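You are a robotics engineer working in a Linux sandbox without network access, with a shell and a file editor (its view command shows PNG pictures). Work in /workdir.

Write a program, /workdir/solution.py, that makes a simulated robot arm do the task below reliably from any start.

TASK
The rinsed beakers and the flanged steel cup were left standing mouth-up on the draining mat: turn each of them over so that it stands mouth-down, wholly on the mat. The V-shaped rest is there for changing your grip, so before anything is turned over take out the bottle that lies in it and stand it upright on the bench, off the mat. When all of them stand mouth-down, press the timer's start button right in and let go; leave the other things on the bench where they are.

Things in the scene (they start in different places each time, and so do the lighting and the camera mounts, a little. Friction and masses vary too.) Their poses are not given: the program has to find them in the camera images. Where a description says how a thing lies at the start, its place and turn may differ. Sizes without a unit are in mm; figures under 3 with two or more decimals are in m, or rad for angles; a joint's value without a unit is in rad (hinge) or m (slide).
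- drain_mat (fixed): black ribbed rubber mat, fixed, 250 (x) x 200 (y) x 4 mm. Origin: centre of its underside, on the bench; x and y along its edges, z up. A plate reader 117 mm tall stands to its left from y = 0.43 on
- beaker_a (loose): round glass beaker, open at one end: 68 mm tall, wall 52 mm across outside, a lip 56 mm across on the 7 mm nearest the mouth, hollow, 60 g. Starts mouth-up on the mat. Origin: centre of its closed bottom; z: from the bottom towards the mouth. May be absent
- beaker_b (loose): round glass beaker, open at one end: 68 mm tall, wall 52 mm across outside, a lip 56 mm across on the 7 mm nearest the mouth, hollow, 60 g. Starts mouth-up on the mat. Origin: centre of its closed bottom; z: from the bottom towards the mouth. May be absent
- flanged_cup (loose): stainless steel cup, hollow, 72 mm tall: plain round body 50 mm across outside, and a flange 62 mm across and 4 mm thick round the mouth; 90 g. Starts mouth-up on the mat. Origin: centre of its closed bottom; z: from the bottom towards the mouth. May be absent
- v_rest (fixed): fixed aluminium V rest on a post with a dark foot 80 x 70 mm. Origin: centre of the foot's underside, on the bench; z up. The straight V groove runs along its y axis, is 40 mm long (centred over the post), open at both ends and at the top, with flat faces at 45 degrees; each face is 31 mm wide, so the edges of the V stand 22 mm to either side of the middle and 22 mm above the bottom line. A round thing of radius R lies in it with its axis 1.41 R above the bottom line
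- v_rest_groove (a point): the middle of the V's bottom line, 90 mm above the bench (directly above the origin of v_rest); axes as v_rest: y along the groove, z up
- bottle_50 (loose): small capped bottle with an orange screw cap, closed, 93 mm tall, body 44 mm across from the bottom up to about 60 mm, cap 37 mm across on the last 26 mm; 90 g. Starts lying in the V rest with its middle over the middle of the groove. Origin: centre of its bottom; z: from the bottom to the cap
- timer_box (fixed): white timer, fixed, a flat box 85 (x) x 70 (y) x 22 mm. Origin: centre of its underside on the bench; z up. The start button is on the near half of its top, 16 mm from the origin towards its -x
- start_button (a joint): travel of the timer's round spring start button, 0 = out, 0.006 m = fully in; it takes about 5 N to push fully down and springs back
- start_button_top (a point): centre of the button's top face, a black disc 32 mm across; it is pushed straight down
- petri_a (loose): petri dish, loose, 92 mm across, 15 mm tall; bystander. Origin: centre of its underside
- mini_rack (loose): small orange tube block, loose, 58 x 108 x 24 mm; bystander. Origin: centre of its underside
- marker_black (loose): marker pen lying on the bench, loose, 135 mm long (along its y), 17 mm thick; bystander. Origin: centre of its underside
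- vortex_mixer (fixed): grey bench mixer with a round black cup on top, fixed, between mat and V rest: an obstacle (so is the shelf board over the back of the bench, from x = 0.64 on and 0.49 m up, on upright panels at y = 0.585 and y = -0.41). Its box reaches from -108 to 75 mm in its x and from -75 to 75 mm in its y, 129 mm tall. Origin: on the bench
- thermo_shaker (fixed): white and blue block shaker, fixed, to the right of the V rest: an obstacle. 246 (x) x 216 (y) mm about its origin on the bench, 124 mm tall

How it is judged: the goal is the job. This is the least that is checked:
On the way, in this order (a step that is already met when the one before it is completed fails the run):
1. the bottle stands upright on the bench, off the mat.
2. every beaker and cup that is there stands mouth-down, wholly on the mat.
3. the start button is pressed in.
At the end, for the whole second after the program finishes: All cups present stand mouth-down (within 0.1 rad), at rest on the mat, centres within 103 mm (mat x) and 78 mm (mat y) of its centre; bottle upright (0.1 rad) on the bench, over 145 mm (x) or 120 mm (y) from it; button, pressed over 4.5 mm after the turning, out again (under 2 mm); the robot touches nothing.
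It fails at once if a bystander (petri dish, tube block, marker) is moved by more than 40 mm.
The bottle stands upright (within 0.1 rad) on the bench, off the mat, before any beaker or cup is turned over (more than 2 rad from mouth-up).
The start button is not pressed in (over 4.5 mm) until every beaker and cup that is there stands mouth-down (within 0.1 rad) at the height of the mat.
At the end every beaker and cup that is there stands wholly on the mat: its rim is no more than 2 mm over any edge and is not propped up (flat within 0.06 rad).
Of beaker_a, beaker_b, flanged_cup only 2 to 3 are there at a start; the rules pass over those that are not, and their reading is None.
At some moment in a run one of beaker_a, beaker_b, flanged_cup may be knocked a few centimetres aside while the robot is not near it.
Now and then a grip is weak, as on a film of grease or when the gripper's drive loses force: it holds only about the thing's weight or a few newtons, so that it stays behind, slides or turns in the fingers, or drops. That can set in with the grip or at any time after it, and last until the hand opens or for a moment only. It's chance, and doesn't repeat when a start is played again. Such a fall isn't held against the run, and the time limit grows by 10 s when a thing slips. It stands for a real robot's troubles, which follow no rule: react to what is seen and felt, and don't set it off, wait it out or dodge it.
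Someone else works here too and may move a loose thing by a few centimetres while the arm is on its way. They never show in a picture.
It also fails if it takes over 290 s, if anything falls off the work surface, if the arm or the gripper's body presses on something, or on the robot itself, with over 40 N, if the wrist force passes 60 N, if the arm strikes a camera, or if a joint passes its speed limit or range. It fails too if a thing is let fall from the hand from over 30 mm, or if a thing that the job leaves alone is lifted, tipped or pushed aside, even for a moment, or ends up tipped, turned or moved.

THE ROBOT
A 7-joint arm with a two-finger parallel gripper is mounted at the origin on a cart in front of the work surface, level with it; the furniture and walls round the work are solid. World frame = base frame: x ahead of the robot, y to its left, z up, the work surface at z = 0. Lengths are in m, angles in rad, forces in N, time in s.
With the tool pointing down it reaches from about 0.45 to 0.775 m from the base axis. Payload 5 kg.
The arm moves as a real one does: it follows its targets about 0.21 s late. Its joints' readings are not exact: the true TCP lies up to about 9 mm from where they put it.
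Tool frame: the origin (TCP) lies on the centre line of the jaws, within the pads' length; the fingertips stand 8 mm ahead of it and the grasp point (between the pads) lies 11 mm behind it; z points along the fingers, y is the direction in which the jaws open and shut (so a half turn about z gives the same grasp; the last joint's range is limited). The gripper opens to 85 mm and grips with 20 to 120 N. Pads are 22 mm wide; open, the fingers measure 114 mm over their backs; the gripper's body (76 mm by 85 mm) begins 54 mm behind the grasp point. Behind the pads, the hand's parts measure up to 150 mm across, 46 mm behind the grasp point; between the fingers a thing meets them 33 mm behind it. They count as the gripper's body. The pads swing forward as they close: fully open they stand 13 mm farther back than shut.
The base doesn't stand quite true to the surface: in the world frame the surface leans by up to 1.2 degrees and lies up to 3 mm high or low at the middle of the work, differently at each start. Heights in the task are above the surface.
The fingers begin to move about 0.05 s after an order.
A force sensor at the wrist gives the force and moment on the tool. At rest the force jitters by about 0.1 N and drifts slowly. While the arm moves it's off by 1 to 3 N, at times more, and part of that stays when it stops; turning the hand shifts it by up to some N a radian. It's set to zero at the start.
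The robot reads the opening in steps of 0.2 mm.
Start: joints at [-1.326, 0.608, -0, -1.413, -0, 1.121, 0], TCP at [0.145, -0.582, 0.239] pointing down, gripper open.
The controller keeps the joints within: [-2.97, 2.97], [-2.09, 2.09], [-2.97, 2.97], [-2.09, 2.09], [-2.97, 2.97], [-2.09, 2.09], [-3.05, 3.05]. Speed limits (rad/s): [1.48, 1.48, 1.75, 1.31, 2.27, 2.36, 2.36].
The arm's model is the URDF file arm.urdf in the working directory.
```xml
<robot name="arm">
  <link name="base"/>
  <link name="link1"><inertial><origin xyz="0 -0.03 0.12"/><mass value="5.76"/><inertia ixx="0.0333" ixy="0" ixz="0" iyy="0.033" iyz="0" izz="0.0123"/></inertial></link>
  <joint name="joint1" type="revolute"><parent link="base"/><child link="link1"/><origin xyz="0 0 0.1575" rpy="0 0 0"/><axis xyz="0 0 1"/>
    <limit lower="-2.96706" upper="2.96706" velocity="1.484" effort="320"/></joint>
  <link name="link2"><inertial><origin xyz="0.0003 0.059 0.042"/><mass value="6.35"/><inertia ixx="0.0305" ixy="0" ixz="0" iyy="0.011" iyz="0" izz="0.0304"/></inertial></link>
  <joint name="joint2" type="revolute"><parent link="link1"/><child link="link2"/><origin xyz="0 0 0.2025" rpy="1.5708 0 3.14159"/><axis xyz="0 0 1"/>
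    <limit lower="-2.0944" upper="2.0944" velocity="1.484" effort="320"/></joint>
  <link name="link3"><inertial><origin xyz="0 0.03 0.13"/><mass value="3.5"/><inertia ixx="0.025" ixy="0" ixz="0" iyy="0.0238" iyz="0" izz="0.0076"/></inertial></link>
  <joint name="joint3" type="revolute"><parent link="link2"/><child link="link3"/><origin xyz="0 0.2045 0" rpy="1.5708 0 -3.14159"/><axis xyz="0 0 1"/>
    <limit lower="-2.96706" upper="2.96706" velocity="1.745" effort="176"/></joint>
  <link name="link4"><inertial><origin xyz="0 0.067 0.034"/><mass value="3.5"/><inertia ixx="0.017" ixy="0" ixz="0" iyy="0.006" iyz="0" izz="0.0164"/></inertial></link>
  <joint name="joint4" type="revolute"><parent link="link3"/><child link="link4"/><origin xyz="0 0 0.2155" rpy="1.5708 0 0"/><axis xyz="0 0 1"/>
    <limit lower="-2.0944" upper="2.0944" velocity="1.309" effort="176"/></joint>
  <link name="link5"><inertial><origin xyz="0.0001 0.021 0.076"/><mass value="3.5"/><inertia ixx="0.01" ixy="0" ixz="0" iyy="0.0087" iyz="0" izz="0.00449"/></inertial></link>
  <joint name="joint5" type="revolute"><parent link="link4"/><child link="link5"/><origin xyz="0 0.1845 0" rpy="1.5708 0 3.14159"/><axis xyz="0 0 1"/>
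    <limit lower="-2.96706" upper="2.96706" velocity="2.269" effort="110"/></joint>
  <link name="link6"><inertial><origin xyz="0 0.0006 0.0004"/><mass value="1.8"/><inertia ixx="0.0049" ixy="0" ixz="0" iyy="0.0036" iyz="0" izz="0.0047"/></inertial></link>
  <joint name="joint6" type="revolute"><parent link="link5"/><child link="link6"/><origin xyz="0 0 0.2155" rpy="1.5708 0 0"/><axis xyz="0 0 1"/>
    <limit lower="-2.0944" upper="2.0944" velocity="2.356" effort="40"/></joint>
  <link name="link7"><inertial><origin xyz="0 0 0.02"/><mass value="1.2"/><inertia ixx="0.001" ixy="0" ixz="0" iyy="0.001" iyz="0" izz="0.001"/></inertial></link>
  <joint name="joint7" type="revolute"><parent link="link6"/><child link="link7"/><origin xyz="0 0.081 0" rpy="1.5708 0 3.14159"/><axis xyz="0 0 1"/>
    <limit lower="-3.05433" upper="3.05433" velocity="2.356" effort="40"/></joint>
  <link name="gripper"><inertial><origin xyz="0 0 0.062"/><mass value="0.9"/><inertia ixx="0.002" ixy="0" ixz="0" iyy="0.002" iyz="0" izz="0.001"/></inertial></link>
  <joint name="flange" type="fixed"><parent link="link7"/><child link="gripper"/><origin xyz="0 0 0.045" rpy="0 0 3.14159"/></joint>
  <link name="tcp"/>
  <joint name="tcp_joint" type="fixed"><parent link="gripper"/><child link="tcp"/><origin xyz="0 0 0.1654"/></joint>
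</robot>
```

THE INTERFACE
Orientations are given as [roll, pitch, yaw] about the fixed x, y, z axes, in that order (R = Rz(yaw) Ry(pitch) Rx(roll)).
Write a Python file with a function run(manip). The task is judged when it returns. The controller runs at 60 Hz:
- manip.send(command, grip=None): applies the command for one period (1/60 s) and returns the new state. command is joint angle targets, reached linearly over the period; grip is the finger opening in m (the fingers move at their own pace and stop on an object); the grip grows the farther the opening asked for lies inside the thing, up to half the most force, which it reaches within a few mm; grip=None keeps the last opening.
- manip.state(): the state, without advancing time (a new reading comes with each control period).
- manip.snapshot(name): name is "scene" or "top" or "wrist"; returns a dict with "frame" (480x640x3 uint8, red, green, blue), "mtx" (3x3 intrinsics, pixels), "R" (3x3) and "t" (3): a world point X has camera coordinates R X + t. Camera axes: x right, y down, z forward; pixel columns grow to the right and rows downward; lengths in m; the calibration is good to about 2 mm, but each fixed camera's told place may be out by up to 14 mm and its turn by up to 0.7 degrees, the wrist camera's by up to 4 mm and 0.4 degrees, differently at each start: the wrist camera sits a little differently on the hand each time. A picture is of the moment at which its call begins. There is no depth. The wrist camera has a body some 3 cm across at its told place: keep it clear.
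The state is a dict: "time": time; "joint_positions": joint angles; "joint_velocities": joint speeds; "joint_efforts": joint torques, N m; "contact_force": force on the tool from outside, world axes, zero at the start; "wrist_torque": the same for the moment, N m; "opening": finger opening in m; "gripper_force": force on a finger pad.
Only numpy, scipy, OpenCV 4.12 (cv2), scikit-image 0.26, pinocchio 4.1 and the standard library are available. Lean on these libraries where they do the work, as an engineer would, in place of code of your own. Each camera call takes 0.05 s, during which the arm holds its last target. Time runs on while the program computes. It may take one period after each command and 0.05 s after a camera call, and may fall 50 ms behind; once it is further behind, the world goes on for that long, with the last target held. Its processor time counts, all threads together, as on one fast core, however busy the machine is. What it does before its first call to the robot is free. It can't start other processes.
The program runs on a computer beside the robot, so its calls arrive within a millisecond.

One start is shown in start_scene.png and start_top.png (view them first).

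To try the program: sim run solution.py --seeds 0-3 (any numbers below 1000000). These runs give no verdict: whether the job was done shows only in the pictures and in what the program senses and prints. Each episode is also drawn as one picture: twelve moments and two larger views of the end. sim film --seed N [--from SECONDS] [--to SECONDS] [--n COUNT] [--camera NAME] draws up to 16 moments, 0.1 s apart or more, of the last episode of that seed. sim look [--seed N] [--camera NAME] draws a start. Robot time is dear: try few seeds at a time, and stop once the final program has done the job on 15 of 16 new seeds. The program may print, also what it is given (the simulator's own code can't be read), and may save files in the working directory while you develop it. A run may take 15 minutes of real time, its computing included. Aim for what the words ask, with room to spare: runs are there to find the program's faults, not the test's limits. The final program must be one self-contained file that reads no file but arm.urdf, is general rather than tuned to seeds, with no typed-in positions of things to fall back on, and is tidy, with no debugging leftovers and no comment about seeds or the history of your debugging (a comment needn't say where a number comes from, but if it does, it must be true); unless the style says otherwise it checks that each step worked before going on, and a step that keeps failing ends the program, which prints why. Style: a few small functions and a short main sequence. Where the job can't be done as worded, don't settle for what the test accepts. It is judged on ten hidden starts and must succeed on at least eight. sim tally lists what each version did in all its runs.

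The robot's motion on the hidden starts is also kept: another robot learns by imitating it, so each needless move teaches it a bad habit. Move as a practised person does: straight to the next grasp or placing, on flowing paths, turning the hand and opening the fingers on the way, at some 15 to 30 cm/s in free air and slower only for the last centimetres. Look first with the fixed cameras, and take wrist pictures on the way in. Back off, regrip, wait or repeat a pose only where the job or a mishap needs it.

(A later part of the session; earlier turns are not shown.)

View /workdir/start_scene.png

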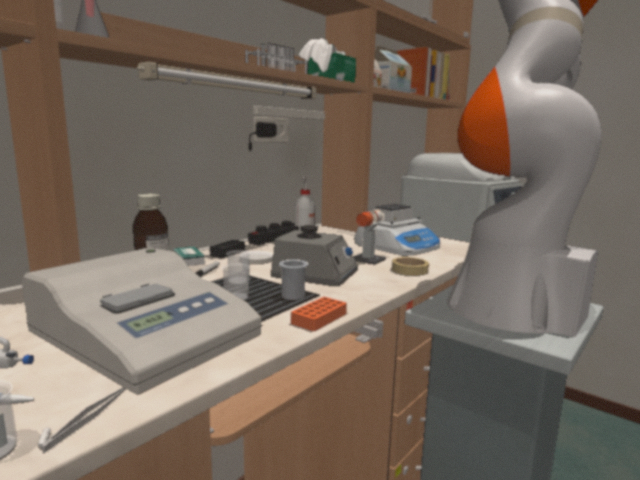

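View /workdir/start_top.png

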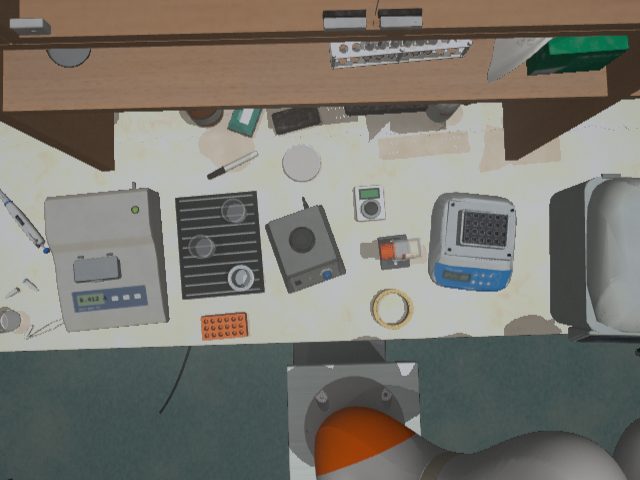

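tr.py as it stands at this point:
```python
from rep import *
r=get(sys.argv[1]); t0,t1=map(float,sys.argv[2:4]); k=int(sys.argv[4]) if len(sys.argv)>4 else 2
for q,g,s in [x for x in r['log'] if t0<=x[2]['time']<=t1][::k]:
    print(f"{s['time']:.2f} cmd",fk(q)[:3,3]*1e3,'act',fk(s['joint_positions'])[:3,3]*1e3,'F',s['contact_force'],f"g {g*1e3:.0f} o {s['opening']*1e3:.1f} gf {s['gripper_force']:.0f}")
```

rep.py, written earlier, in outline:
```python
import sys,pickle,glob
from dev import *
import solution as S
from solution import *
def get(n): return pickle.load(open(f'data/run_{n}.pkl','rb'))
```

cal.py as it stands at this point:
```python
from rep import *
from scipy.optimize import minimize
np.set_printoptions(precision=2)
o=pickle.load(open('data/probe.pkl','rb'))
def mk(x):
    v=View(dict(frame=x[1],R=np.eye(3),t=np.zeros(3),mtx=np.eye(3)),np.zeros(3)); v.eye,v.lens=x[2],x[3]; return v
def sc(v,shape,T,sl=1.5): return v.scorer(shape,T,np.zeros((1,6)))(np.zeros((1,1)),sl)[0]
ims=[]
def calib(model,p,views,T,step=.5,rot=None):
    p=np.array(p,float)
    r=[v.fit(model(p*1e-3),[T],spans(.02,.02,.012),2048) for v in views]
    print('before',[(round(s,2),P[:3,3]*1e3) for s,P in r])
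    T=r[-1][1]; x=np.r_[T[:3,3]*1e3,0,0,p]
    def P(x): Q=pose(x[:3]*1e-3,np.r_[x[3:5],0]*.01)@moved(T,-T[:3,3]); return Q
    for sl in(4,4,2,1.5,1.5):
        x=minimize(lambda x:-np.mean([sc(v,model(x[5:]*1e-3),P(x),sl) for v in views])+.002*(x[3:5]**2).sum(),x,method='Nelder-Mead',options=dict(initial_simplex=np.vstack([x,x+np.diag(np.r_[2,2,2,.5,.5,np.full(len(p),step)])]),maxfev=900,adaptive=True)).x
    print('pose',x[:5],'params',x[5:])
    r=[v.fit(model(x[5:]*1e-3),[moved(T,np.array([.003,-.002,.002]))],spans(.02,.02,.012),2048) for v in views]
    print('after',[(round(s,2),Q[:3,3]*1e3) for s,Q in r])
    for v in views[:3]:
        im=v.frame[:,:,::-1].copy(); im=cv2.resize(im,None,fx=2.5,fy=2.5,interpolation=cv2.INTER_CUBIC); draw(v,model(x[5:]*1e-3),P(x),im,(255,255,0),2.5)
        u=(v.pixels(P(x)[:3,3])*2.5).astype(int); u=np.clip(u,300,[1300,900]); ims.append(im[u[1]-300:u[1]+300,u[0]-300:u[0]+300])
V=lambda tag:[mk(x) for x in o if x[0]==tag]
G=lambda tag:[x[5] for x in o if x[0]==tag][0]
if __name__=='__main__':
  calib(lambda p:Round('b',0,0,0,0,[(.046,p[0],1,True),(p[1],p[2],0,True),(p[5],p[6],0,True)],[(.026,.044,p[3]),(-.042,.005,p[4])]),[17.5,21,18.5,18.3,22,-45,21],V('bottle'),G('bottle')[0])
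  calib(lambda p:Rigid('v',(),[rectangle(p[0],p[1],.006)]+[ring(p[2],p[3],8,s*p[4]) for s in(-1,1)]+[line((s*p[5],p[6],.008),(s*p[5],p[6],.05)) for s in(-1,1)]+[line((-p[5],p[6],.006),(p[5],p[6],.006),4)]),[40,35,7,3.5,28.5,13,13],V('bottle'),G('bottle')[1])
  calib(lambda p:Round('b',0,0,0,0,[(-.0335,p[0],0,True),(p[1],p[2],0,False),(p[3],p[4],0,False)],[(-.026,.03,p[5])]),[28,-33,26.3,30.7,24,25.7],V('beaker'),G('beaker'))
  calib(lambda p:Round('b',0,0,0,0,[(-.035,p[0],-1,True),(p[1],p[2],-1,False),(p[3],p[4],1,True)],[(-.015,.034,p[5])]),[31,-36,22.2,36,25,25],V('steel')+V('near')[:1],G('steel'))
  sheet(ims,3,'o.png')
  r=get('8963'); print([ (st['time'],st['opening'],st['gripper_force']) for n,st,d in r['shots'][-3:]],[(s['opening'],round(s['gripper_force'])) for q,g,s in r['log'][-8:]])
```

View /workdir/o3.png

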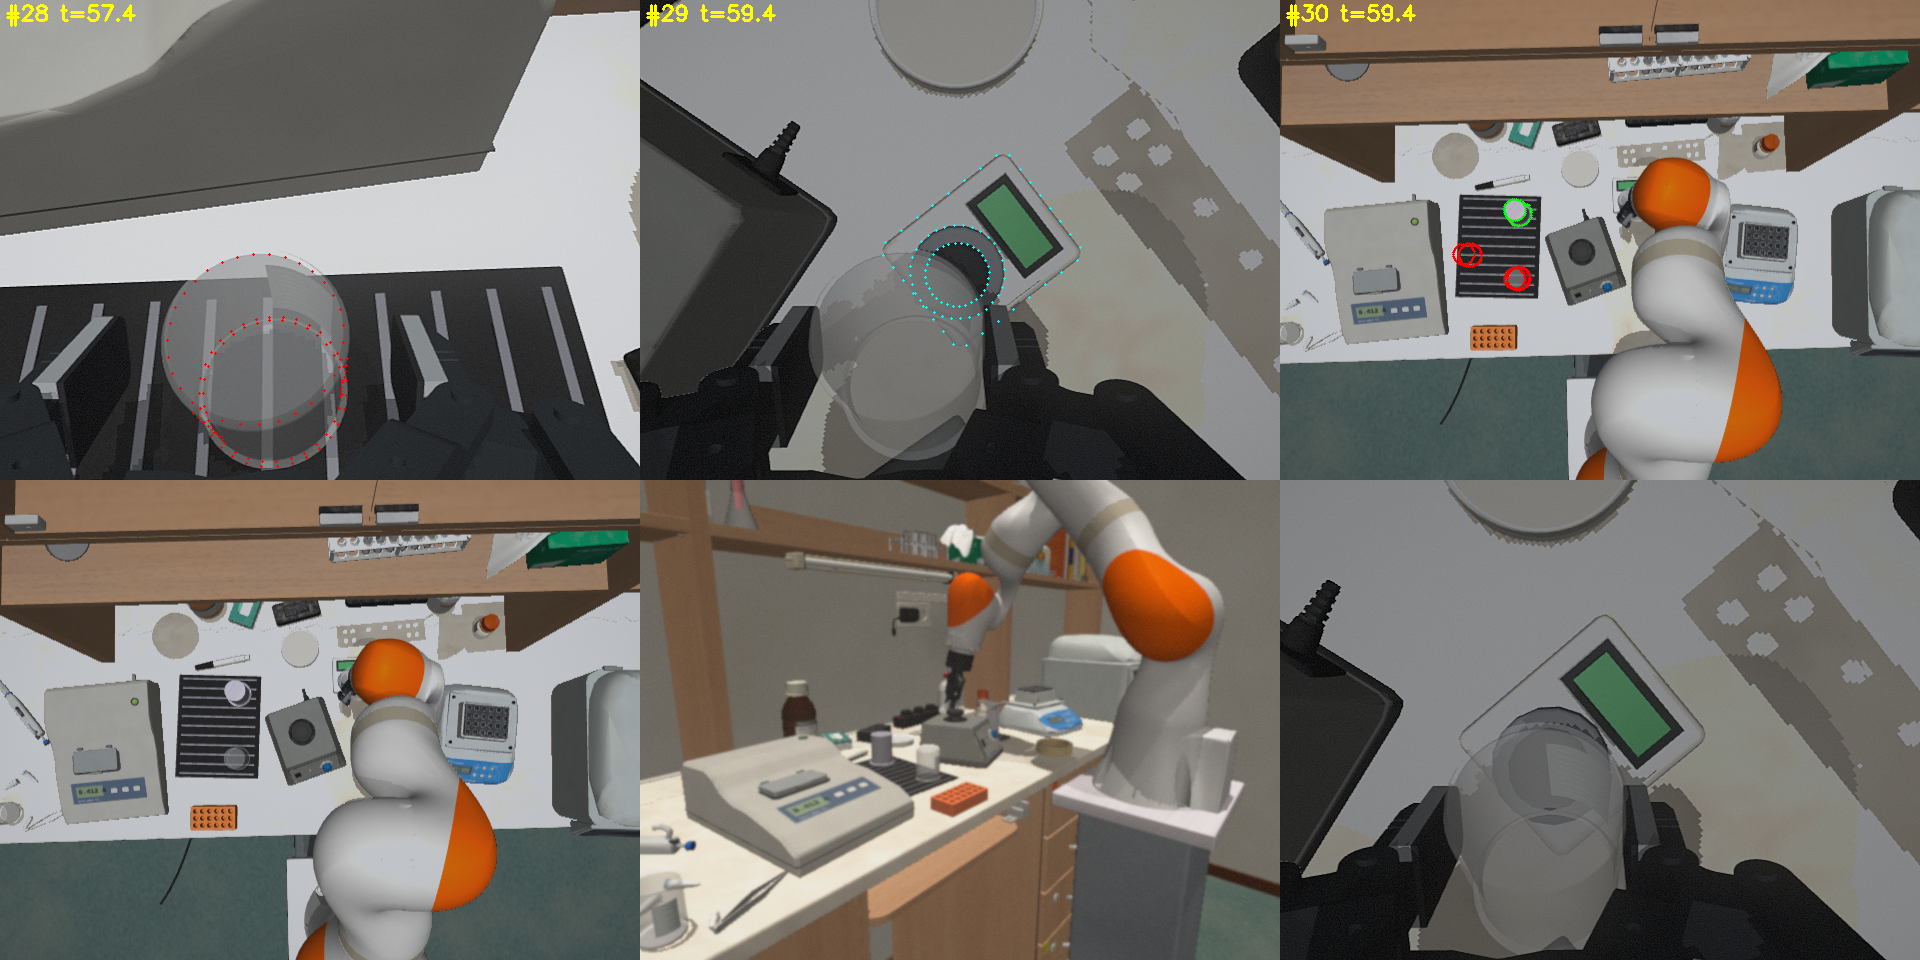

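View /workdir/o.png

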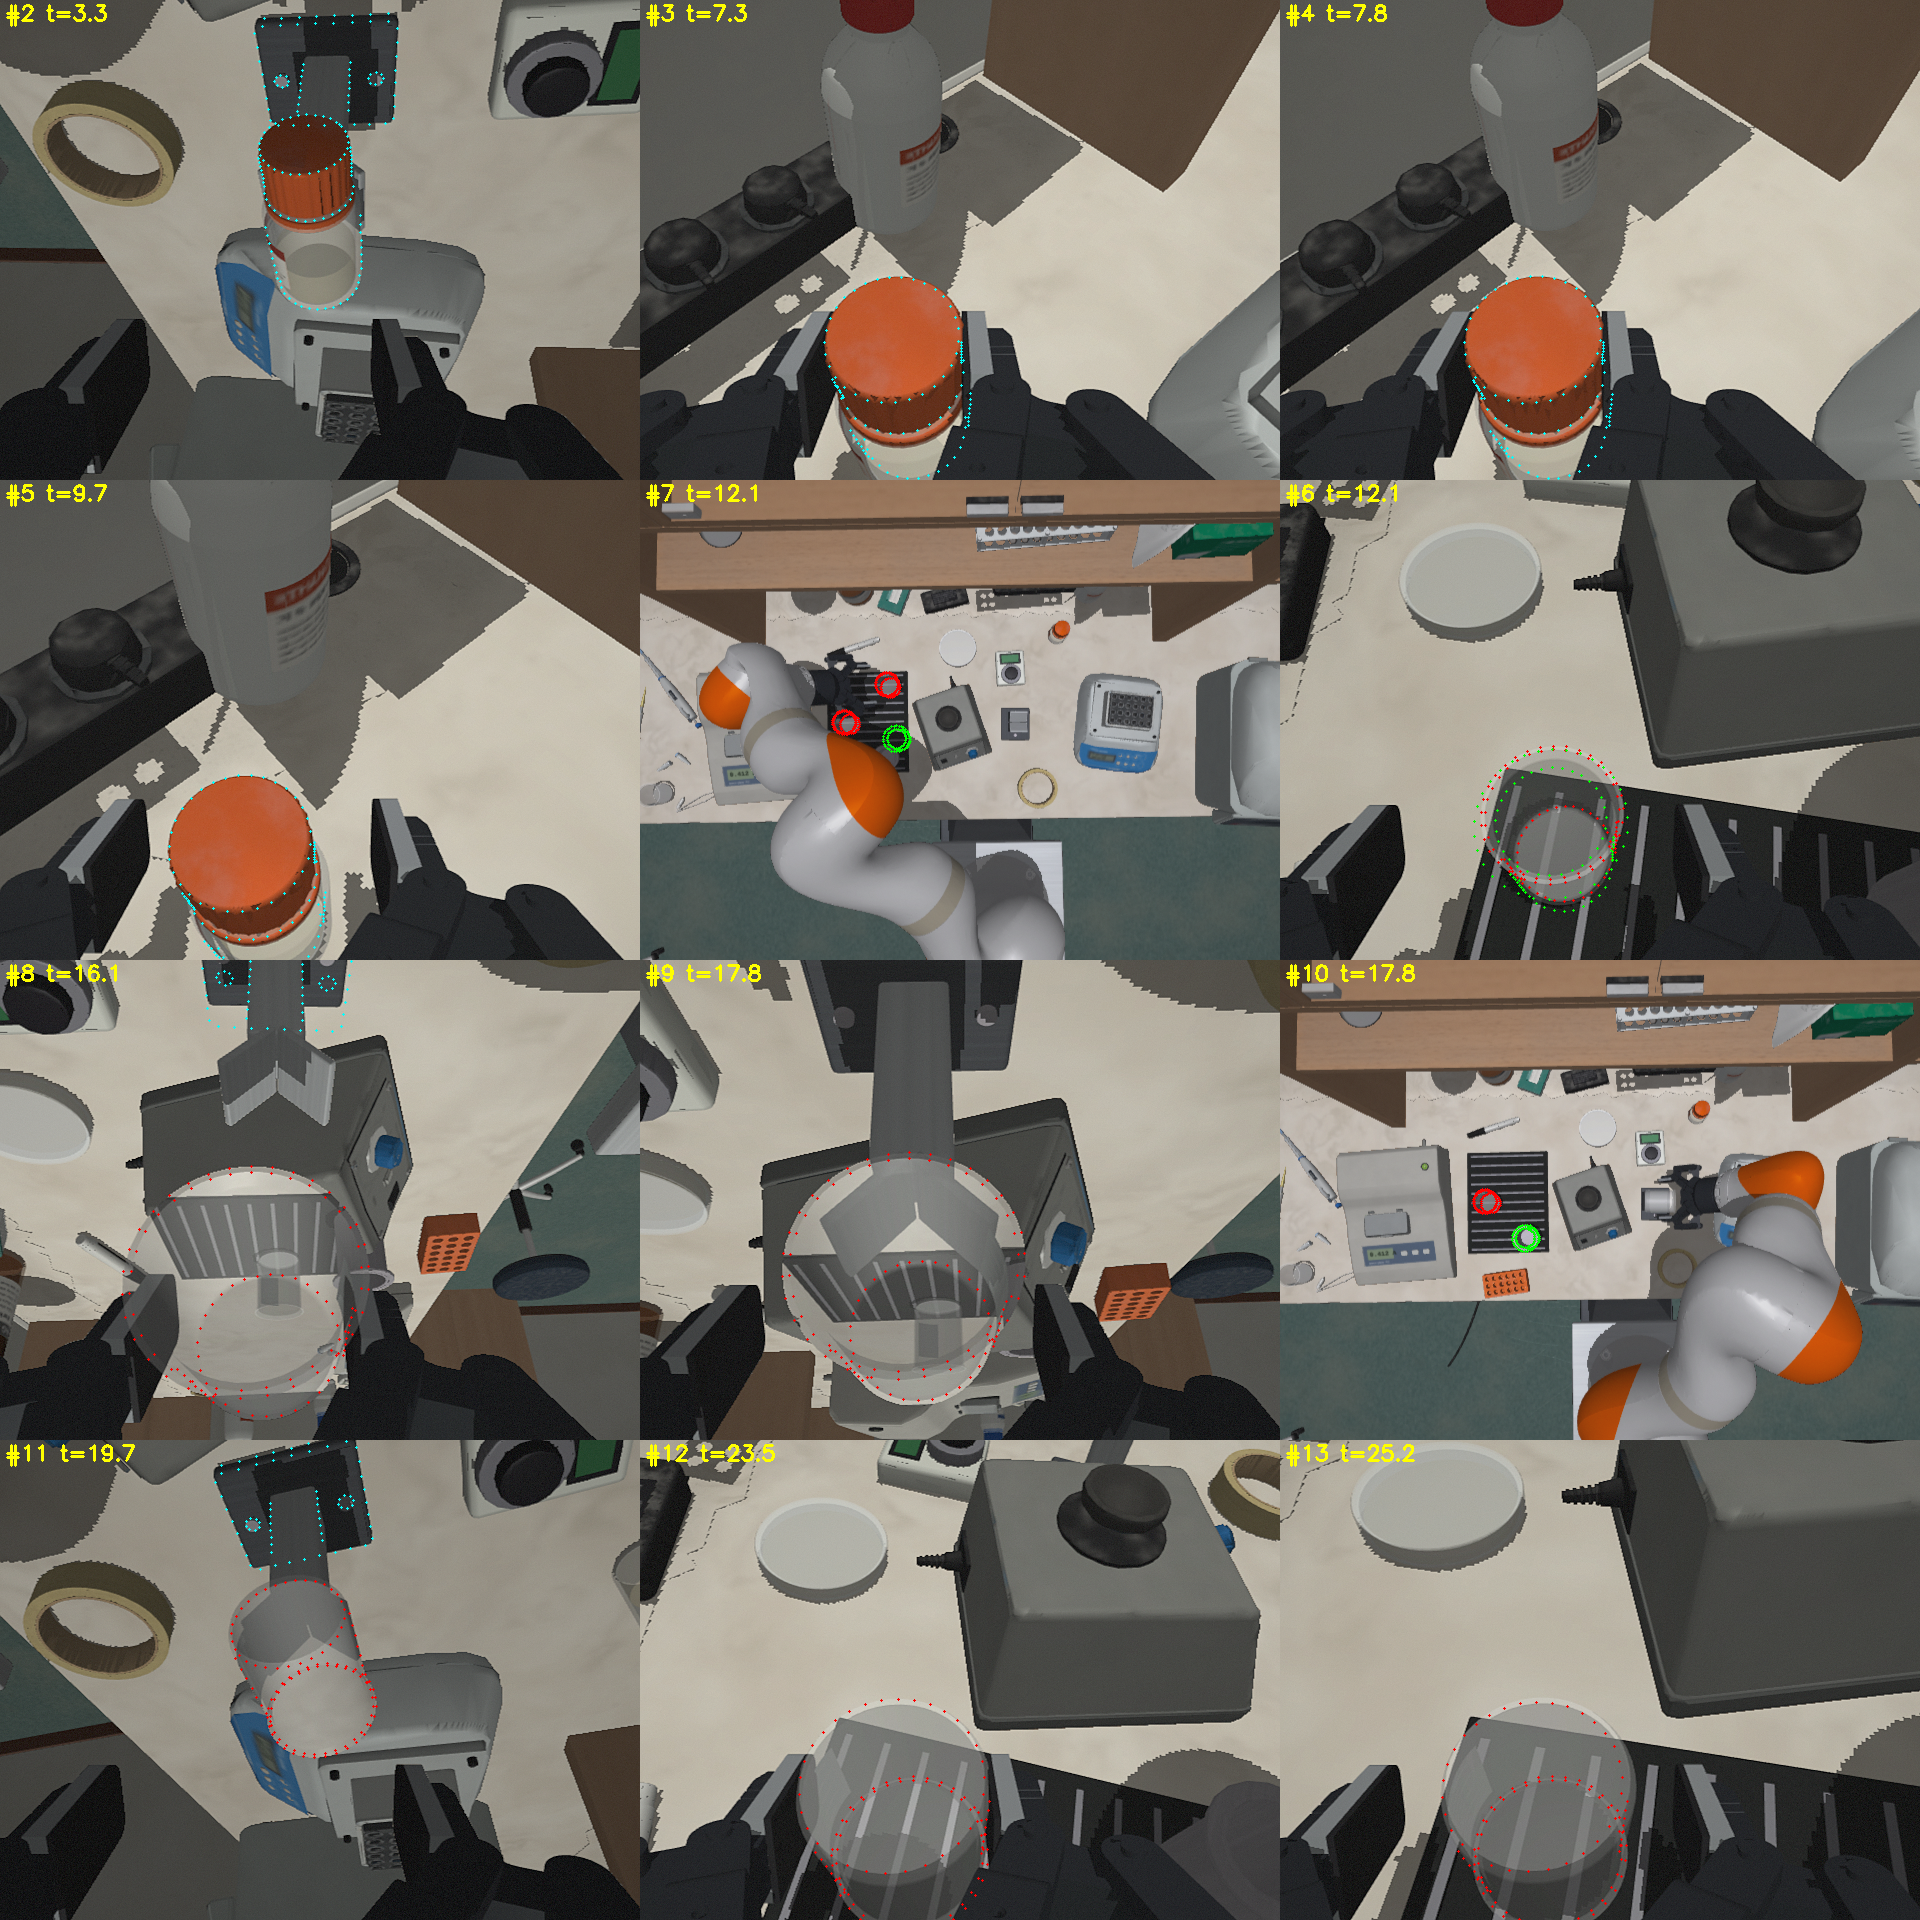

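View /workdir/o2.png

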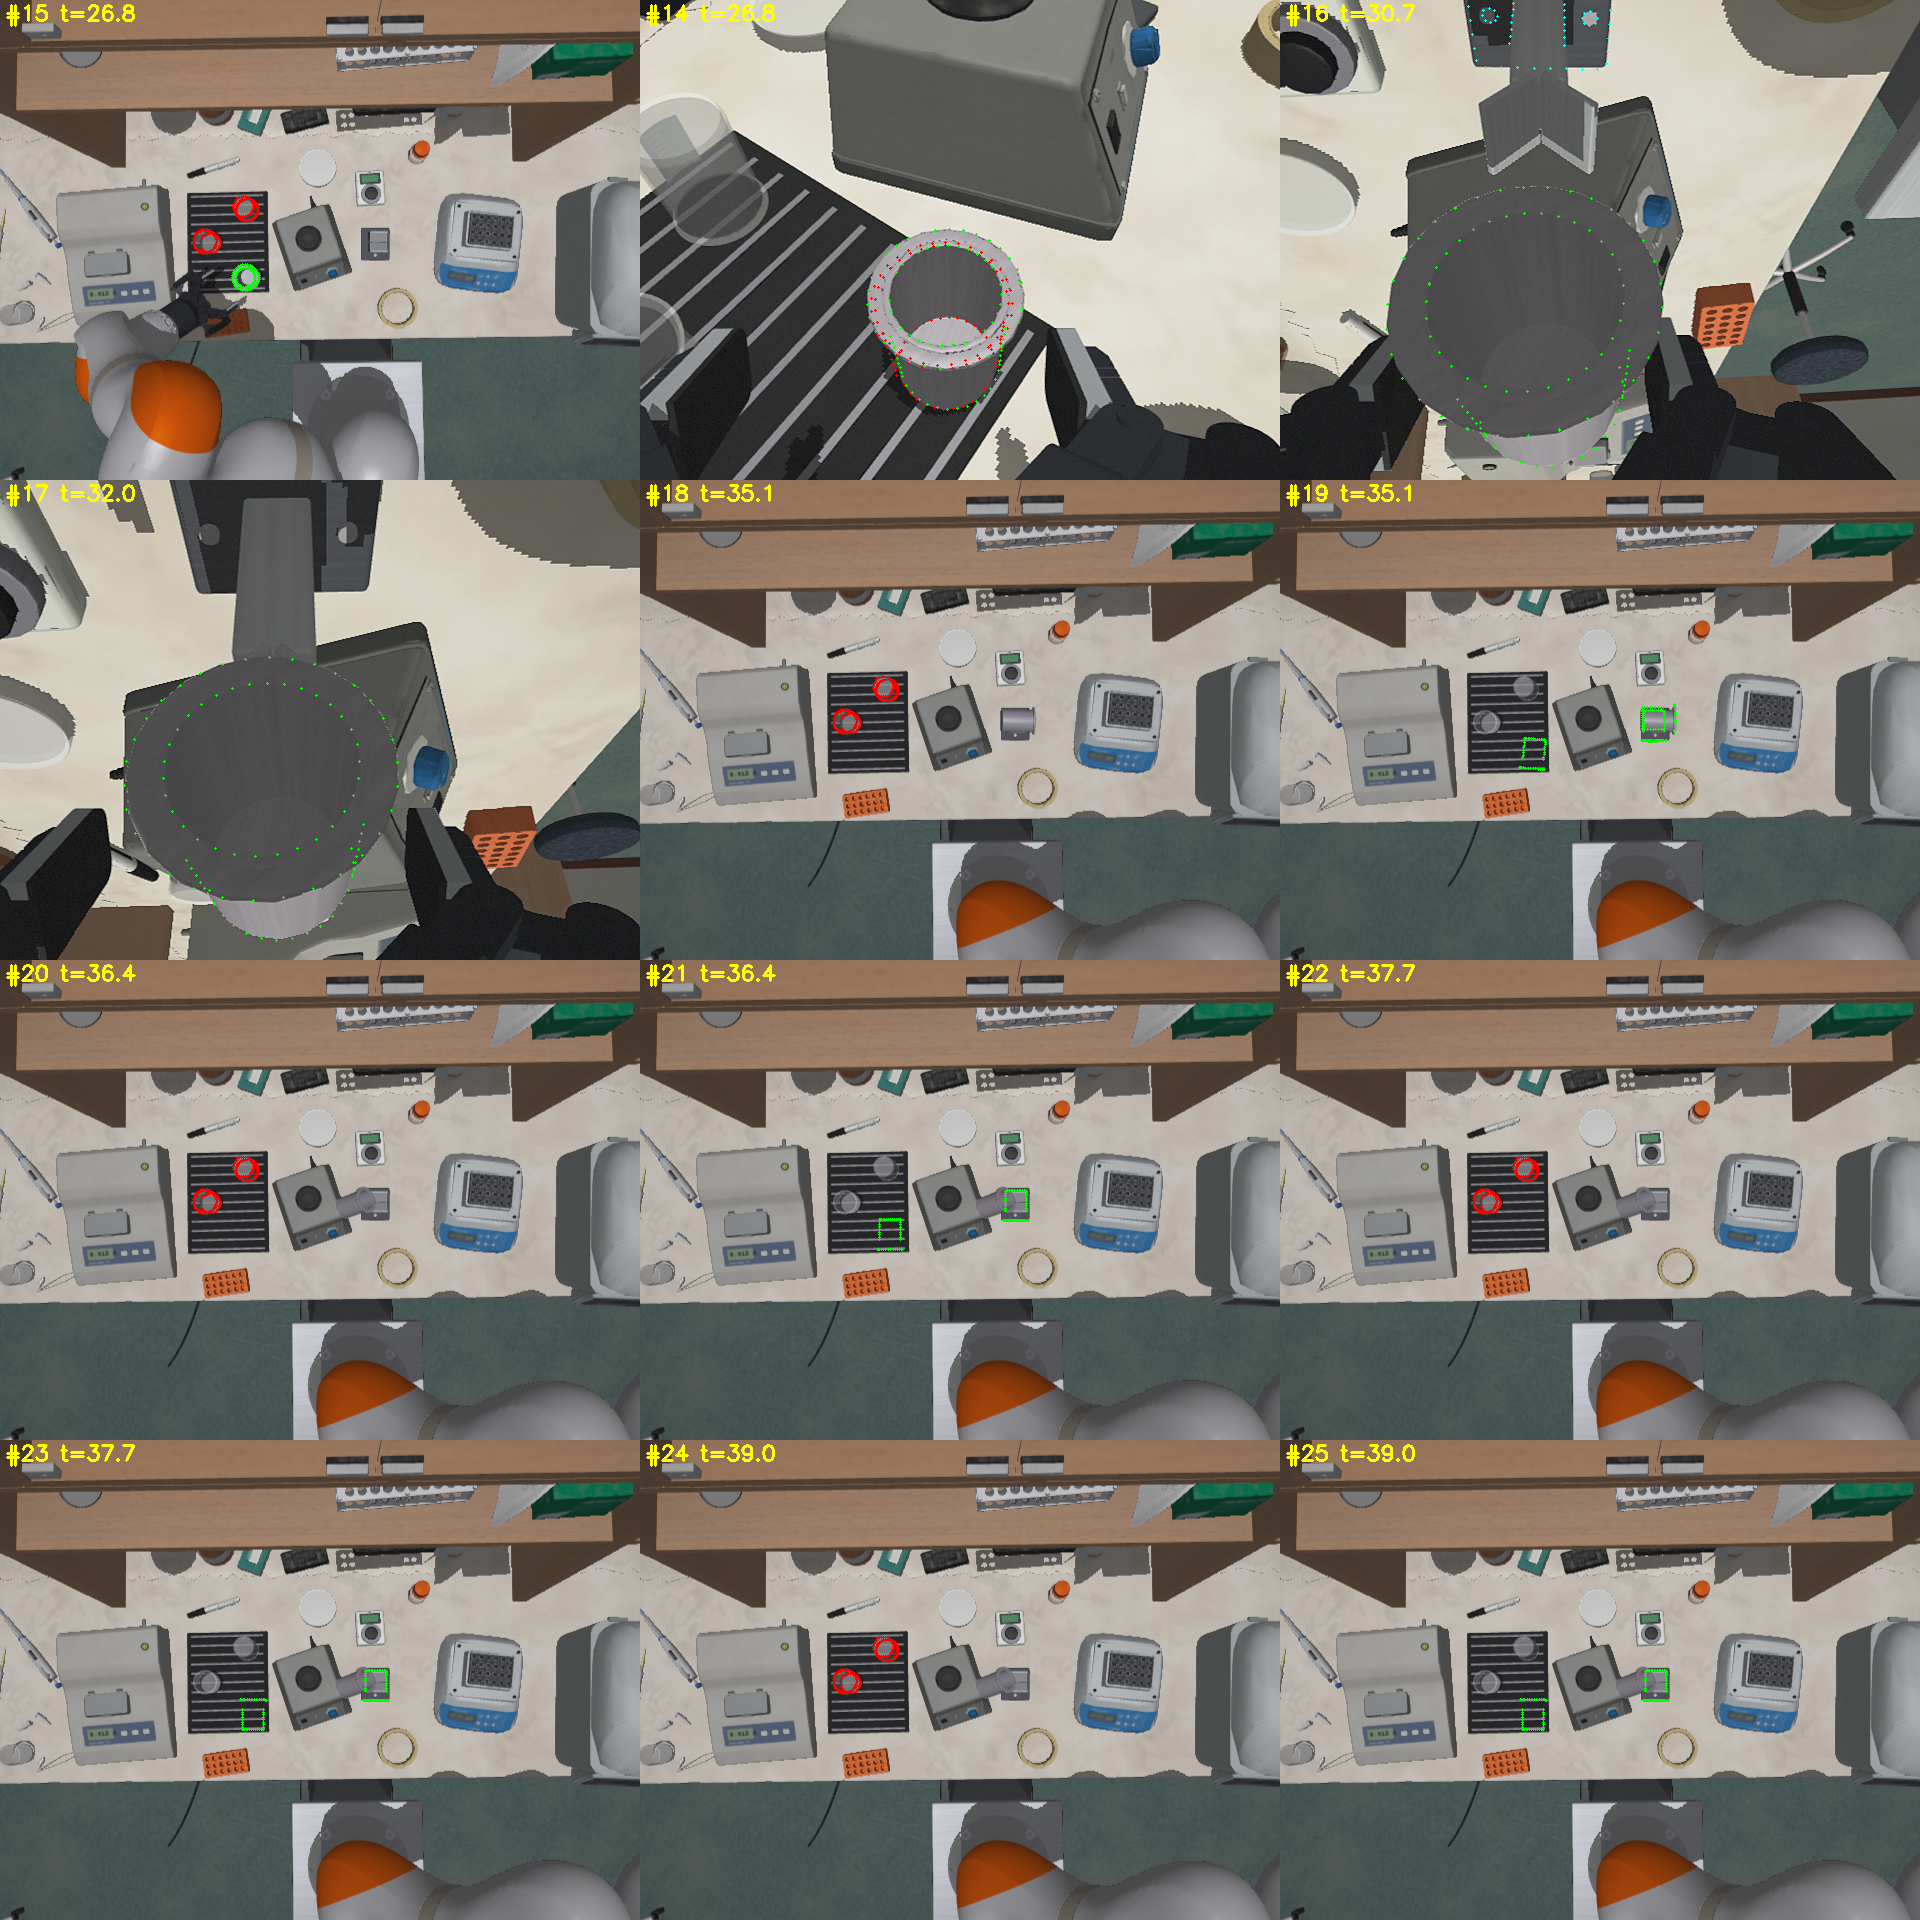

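```bash
cd /workdir; python tr.py 5132 13.45 14.3 2; python tr.py 5132 21.1 21.8 2; python tr.py 5132 24.9 25.9 3; cat > cal2.py <<'E'
from rep import *
from scipy.optimize import minimize
np.set_printoptions(precision=1)
R={n:get(n) for n in('5132','8963')}
def sc(v,shape,T,sl=1.5): return v.scorer(shape,T,np.zeros((1,6)))(np.zeros((1,1)),sl)[0]
def F(n,shot,name): 
    f=[f for f in R[n]['fits'] if f['shot']==shot and f['shape']==name][0]; return view(R[n],f),f
ims=[]
def wings(p):
    t,w,h=p[0]/2**.5,p[1],.09
    e=[line((0,-.02,h),(0,.02,h),4)]; sides=[]
    for s in(-1,1):
        e+=[line((s*(w+t),-.02,h+w-t),(s*(w+t),.02,h+w-t)),line((s*w,-.02,h+w),(s*w,.02,h+w),6)]
        for y in(-.02,.02): e+=[line((0,y,h),(s*w,y,h+w),6)]
        sides+=[(s*Y,np.vstack([line((k*(.012),s*.02,h+.012-2*t),(k*(w+t),s*.02,h+w-t),4) for k in(-1,1)]))]
    return Rigid('V',(),list(REST.edges)+e,list(REST.sides)+sides)
jobs=[('5132',7,(482.5,-105.7,7)),('5132',15,(482.5,-105.7,7)),('5132',23,(482.5,-105.7,7)),('8963',8,(440.5,-56,0)),('8963',16,(440.5,-56,0))]
V=[];Ts=[]
for n,s,c in jobs:
    v,f=F(n,s,'V rest'); T=f['guesses'][0].copy(); T[:3,3]=np.array(c)*1e-3; V.append(v);Ts.append(T)
p=np.array([4.,22])
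for it in range(3):
    r=[v.fit(wings(p*1e-3),[T],spans(.012,.012,.012,.04),2048) for v,T in zip(V,Ts)]
    print(p,[(round(s,2),T[:3,3]*1e3) for s,T in r])
    p=minimize(lambda p:-np.mean([sc(v,wings(p*1e-3),T) for v,(s,T) in zip(V,r)]),p,method='Nelder-Mead',options=dict(initial_simplex=np.vstack([p,p+np.eye(2)]))).x
for v,(s,T) in zip(V,r):
    im=cv2.resize(v.frame[:200,160:360,::-1],None,fx=3,fy=3,interpolation=cv2.INTER_CUBIC); draw(v,wings(p*1e-3),T,im,(0,0,255),3,(160,0)); ims.append(im)
v,f=F('5132',18,'beaker'); ims.append(cv2.resize(v.frame[140:340,190:390,::-1],None,fx=3,fy=3,interpolation=cv2.INTER_CUBIC))
sheet(ims,3,'o.png')
E
OMP_NUM_THREADS=1 python cal2.py | sed 's/np.float64//g;s/array//g'
```

View /workdir/o.png

```text
13.45 cmd [564.7 258.4  41.1] act [562.7 265.4  54.4] F [0.5 0.7 0.3] g 82 o 82.0 gf 0
13.48 cmd [564.7 258.4  41.1] act [563.1 264.   51.7] F [-0.4  0.6 -0.3] g 82 o 82.0 gf 0
13.52 cmd [564.7 258.4  41.1] act [563.5 262.8  49.4] F [ 0.2  0.3 -0.1] g 82 o 82.0 gf 0
13.55 cmd [564.7 258.4  41.1] act [563.8 261.7  47.5] F [ 0.1  0.2 -0.4] g 82 o 82.0 gf 0
13.58 cmd [564.7 258.4  41.1] act [564.  260.9  45.9] F [-0.4  0.8 -0.6] g 82 o 82.0 gf 0
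13.62 cmd [564.7 258.4  41.1] act [564.2 260.3  44.7] F [-0.4  1.  -0.6] g 82 o 82.0 gf 0
13.65 cmd [564.7 258.4  41.1] act [564.3 259.8  43.8] F [-0.3  0.7 -0.3] g 82 o 82.0 gf 0
13.68 cmd [564.7 258.4  41.1] act [564.4 259.4  43.1] F [-0.5  1.1  0. ] g 82 o 82.0 gf 0
13.72 cmd [564.5 259.3  42.8] act [564.5 259.1  42.6] F [-0.3  0.6 -0. ] g 82 o 82.0 gf 0
13.75 cmd [564.5 259.3  42.8] act [564.6 258.9  42.2] F [-0.1  0.3 -0.2] g 32 o 82.0 gf 0
13.78 cmd [564.5 259.3  42.8] act [564.6 258.9  42. ] F [-0.1  0.5 -0.2] g 32 o 80.6 gf 0
13.82 cmd [564.5 259.3  42.8] act [564.5 258.8  42.1] F [-0.2  0.6 -0. ] g 32 o 76.3 gf 0
13.85 cmd [564.5 259.3  42.8] act [564.5 258.9  42.2] F [-0.1  0.8  0.2] g 32 o 71.8 gf 0
13.88 cmd [564.5 259.3  42.8] act [564.5 259.   42.3] F [-0.2  0.8  0.3] g 32 o 67.3 gf 0
13.92 cmd [564.5 259.3  42.8] act [564.5 259.1  42.4] F [-3.9 -0.6  2.8] g 32 o 62.5 gf 1
13.95 cmd [564.5 259.3  42.8] act [564.5 259.2  42.8] F [-2.6  3.5  8.5] g 32 o 60.0 gf 63
13.98 cmd [564.3 259.8  43.8] act [564.5 259.2  42.9] F [-2.5  2.3  7.2] g 32 o 59.9 gf 63
14.02 cmd [564.  261.1  45.9] act [564.5 259.2  42.9] F [-1.9  1.7  5.6] g 32 o 59.9 gf 63
14.05 cmd [563.6 262.6  48.6] act [564.4 259.3  43. ] F [-0.2 -0.2  0.3] g 32 o 59.9 gf 64
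14.08 cmd [563.1 264.5  51.7] act [564.4 259.5  43.2] F [ 0.4  0.9 -1.8] g 32 o 59.9 gf 64
14.12 cmd [562.5 266.7  55.5] act [564.2 259.9  43.9] F [ 0.4  0.5 -1.9] g 32 o 59.9 gf 64
14.15 cmd [561.8 269.2  59.7] act [564.  260.5  45. ] F [ 0.4  0.7 -1.6] g 32 o 59.9 gf 64
14.18 cmd [561.  272.   64.5] act [563.8 261.5  46.7] F [ 0.1 -0.1 -1.5] g 32 o 59.9 gf 64
14.22 cmd [560.2 275.2  69.9] act [563.5 262.8  48.9] F [-0.  -0.1 -1.9] g 32 o 59.9 gf 64
14.25 cmd [559.3 278.6  75.7] act [563.  264.3  51.5] F [ 0.3 -0.5 -2.2] g 32 o 59.9 gf 64
14.28 cmd [558.3 282.4  82.1] act [562.6 266.2  54.7] F [-0.4 -0.4 -2.6] g 32 o 59.9 gf 64
21.10 cmd [482.6 -88.7 133.2] act [482.7 -86.1 137.5] F [ 2.1  1.5 -0.7] g 82 o 82.0 gf 0
21.13 cmd [482.6 -88.7 133.2] act [482.6 -86.7 136.4] F [ 2.2  1.7 -0.7] g 82 o 82.0 gf 0
21.17 cmd [482.6 -88.7 133.2] act [482.6 -87.3 135.6] F [ 2.   1.6 -0.7] g 82 o 82.0 gf 0
21.20 cmd [482.6 -88.7 133.2] act [482.6 -87.6 135. ] F [ 2.5  1.6 -0.8] g 82 o 82.0 gf 0
21.23 cmd [482.6 -87.8 134.7] act [482.5 -87.9 134.5] F [ 2.4  1.7 -0.6] g 82 o 82.0 gf 0
21.27 cmd [482.6 -87.8 134.7] act [482.6 -88.1 134.2] F [ 2.3  1.8 -0.6] g 32 o 82.0 gf 0
21.30 cmd [482.6 -87.8 134.7] act [482.5 -88.2 134. ] F [ 2.5  1.4 -0.8] g 32 o 80.6 gf 0
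21.33 cmd [482.6 -87.8 134.7] act [482.5 -88.2 134. ] F [ 2.3  1.6 -0.6] g 32 o 76.3 gf 0
21.37 cmd [482.6 -87.8 134.7] act [482.5 -88.1 134.1] F [ 2.5  1.9 -0.4] g 32 o 71.8 gf 0
21.40 cmd [482.6 -87.8 134.7] act [482.6 -88.  134.3] F [ 2.4  1.6 -0.5] g 32 o 67.3 gf 0
21.43 cmd [482.6 -87.8 134.7] act [482.8 -87.9 134.3] F [23.5  5.3  8.2] g 32 o 62.5 gf 12
21.47 cmd [482.6 -87.8 134.7] act [483.4 -87.6 134.7] F [11.2  3.5  6.5] g 32 o 60.4 gf 63
21.50 cmd [482.6 -87.2 135.7] act [483.4 -87.6 134.7] F [12.6  3.   3.9] g 32 o 60.4 gf 64
21.53 cmd [482.7 -85.9 137.8] act [483.3 -87.6 134.8] F [12.9  2.1  2.7] g 32 o 60.4 gf 64
21.57 cmd [482.7 -84.3 140.5] act [483.3 -87.5 134.9] F [10.6  1.1  1.5] g 32 o 60.4 gf 64
21.60 cmd [482.8 -82.4 143.6] act [483.1 -87.4 135.2] F [ 5.4  0.3 -0.5] g 32 o 60.4 gf 64
21.63 cmd [482.9 -80.1 147.4] act [482.8 -87.  135.9] F [ 2.3  0.7 -2.5] g 32 o 60.4 gf 65
21.67 cmd [483.  -77.5 151.6] act [482.7 -86.4 137.1] F [ 2.3  1.3 -2.5] g 32 o 60.4 gf 65
21.70 cmd [483.1 -74.6 156.4] act [482.6 -85.4 138.7] F [ 2.1  0.5 -2.7] g 32 o 60.4 gf 65
21.73 cmd [483.2 -71.3 161.7] act [482.7 -84.1 140.9] F [ 1.6  1.1 -3.4] g 32 o 60.4 gf 65
21.77 cmd [483.3 -67.8 167.6] act [482.8 -82.5 143.5] F [ 2.5  1.2 -2.7] g 32 o 60.4 gf 65
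21.80 cmd [483.4 -63.9 174. ] act [482.9 -80.6 146.7] F [ 1.5  1.2 -2.2] g 32 o 60.4 gf 65
24.90 cmd [558.2 257.8  70.8] act [556.8 260.8  77.5] F [-0.1 -0.1 -1.4] g 32 o 60.4 gf 65
24.95 cmd [558.2 257.8  70. ] act [557.3 259.7  75.4] F [-0.1 -0.1 -1.2] g 32 o 60.4 gf 65
25.00 cmd [558.2 257.8  69.3] act [557.6 259.1  73.8] F [-0.4 -0.  -0.6] g 32 o 60.4 gf 65
25.05 cmd [558.2 257.8  68.5] act [557.8 258.6  72.5] F [ 0.1 -0.  -1.5] g 32 o 60.4 gf 65
25.10 cmd [558.2 257.8  67.8] act [557.9 258.3  71.4] F [ 0.1  0.1 -0.7] g 32 o 60.4 gf 65
25.15 cmd [558.2 257.8  67. ] act [558.  258.2  70.4] F [-0.2  0.5 -0.6] g 32 o 60.4 gf 65
25.20 cmd [558.2 257.8  66.3] act [558.1 258.   69.5] F [ 0.2  0.7 -0.7] g 32 o 60.4 gf 65
25.25 cmd [558.2 257.8  65.5] act [558.1 257.9  68.7] F [-0.3  0.6 -1. ] g 32 o 60.4 gf 65
25.30 cmd [558.2 257.8  64.8] act [558.1 257.9  67.9] F [-0.1  0.7 -1. ] g 32 o 60.4 gf 65
25.35 cmd [558.2 257.8  64. ] act [558.1 257.9  67.1] F [ 0.1  0.5 -0.8] g 32 o 60.4 gf 65
25.40 cmd [558.2 257.8  63.3] act [558.1 257.9  66.3] F [-0.2  0.6 -0.9] g 32 o 60.4 gf 65
25.45 cmd [558.2 257.8  62.5] act [558.2 257.9  65.6] F [-0.3  0.8 -0.9] g 32 o 60.4 gf 65
25.50 cmd [558.2 257.8  61.8] act [558.1 257.8  64.8] F [-0.4  0.2 -0.7] g 32 o 60.4 gf 65
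25.55 cmd [558.2 257.8  61. ] act [558.1 257.8  64. ] F [-0.1  0.  -0.9] g 32 o 60.4 gf 65
25.60 cmd [558.2 257.8  60.3] act [558.1 257.8  63.3] F [-0.2  0.6 -0.6] g 32 o 60.4 gf 65
25.65 cmd [558.2 257.8  59.5] act [558.2 257.8  62.6] F [-3.3  4.4 12.6] g 32 o 60.4 gf 66
25.70 cmd [558.2 257.8  62.6] act [558.2 257.9  62.4] F [-7.8  6.3 26.4] g 82 o 60.4 gf 67
25.75 cmd [558.2 257.8  62.6] act [558.2 257.9  62.1] F [-0.4  0.4 -0.2] g 82 o 63.8 gf 0
25.80 cmd [558.2 257.8  62.6] act [558.2 257.9  61.9] F [-0.2  0.5  0.1] g 82 o 70.8 gf 0
25.85 cmd [558.2 257.8  62.6] act [558.2 257.8  62. ] F [-0.1  0.3  0.3] g 82 o 77.5 gf 0
25.90 cmd [558.2 257.8  62.6] act [558.2 257.8  62.2] F [0.  0.4 0.5] g 82 o 81.8 gf 0
[ 4. 22.] [((0.44), ([ 484.2, -101.3,    0.9])), ((0.6), ([ 484.3, -102.4,    1.9])), ((0.42), ([ 483.6, -100.6,    0.7])), ((0.37), ([438.4, -53. ,  -4.6])), ((0.46), ([441.1, -48.9, -11.1]))]
[ 4. 22.] [((0.44), ([ 484.2, -101.4,    1. ])), ((0.6), ([ 484.3, -102.4,    1.9])), ((0.42), ([ 483.6, -100.6,    0.7])), ((0.36), ([440.1, -44.9, -11.9])), ((0.46), ([441.1, -48.9, -11.1]))]
[ 4.1 22. ] [((0.45), ([ 484.2, -101.3,    0.9])), ((0.6), ([ 484.4, -101.7,    1.2])), ((0.43), ([ 483.6, -100.5,    0.7])), ((0.38), ([438.4, -52.3,  -5.3])), ((0.46), ([441.2, -48.8, -11.2]))]
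```

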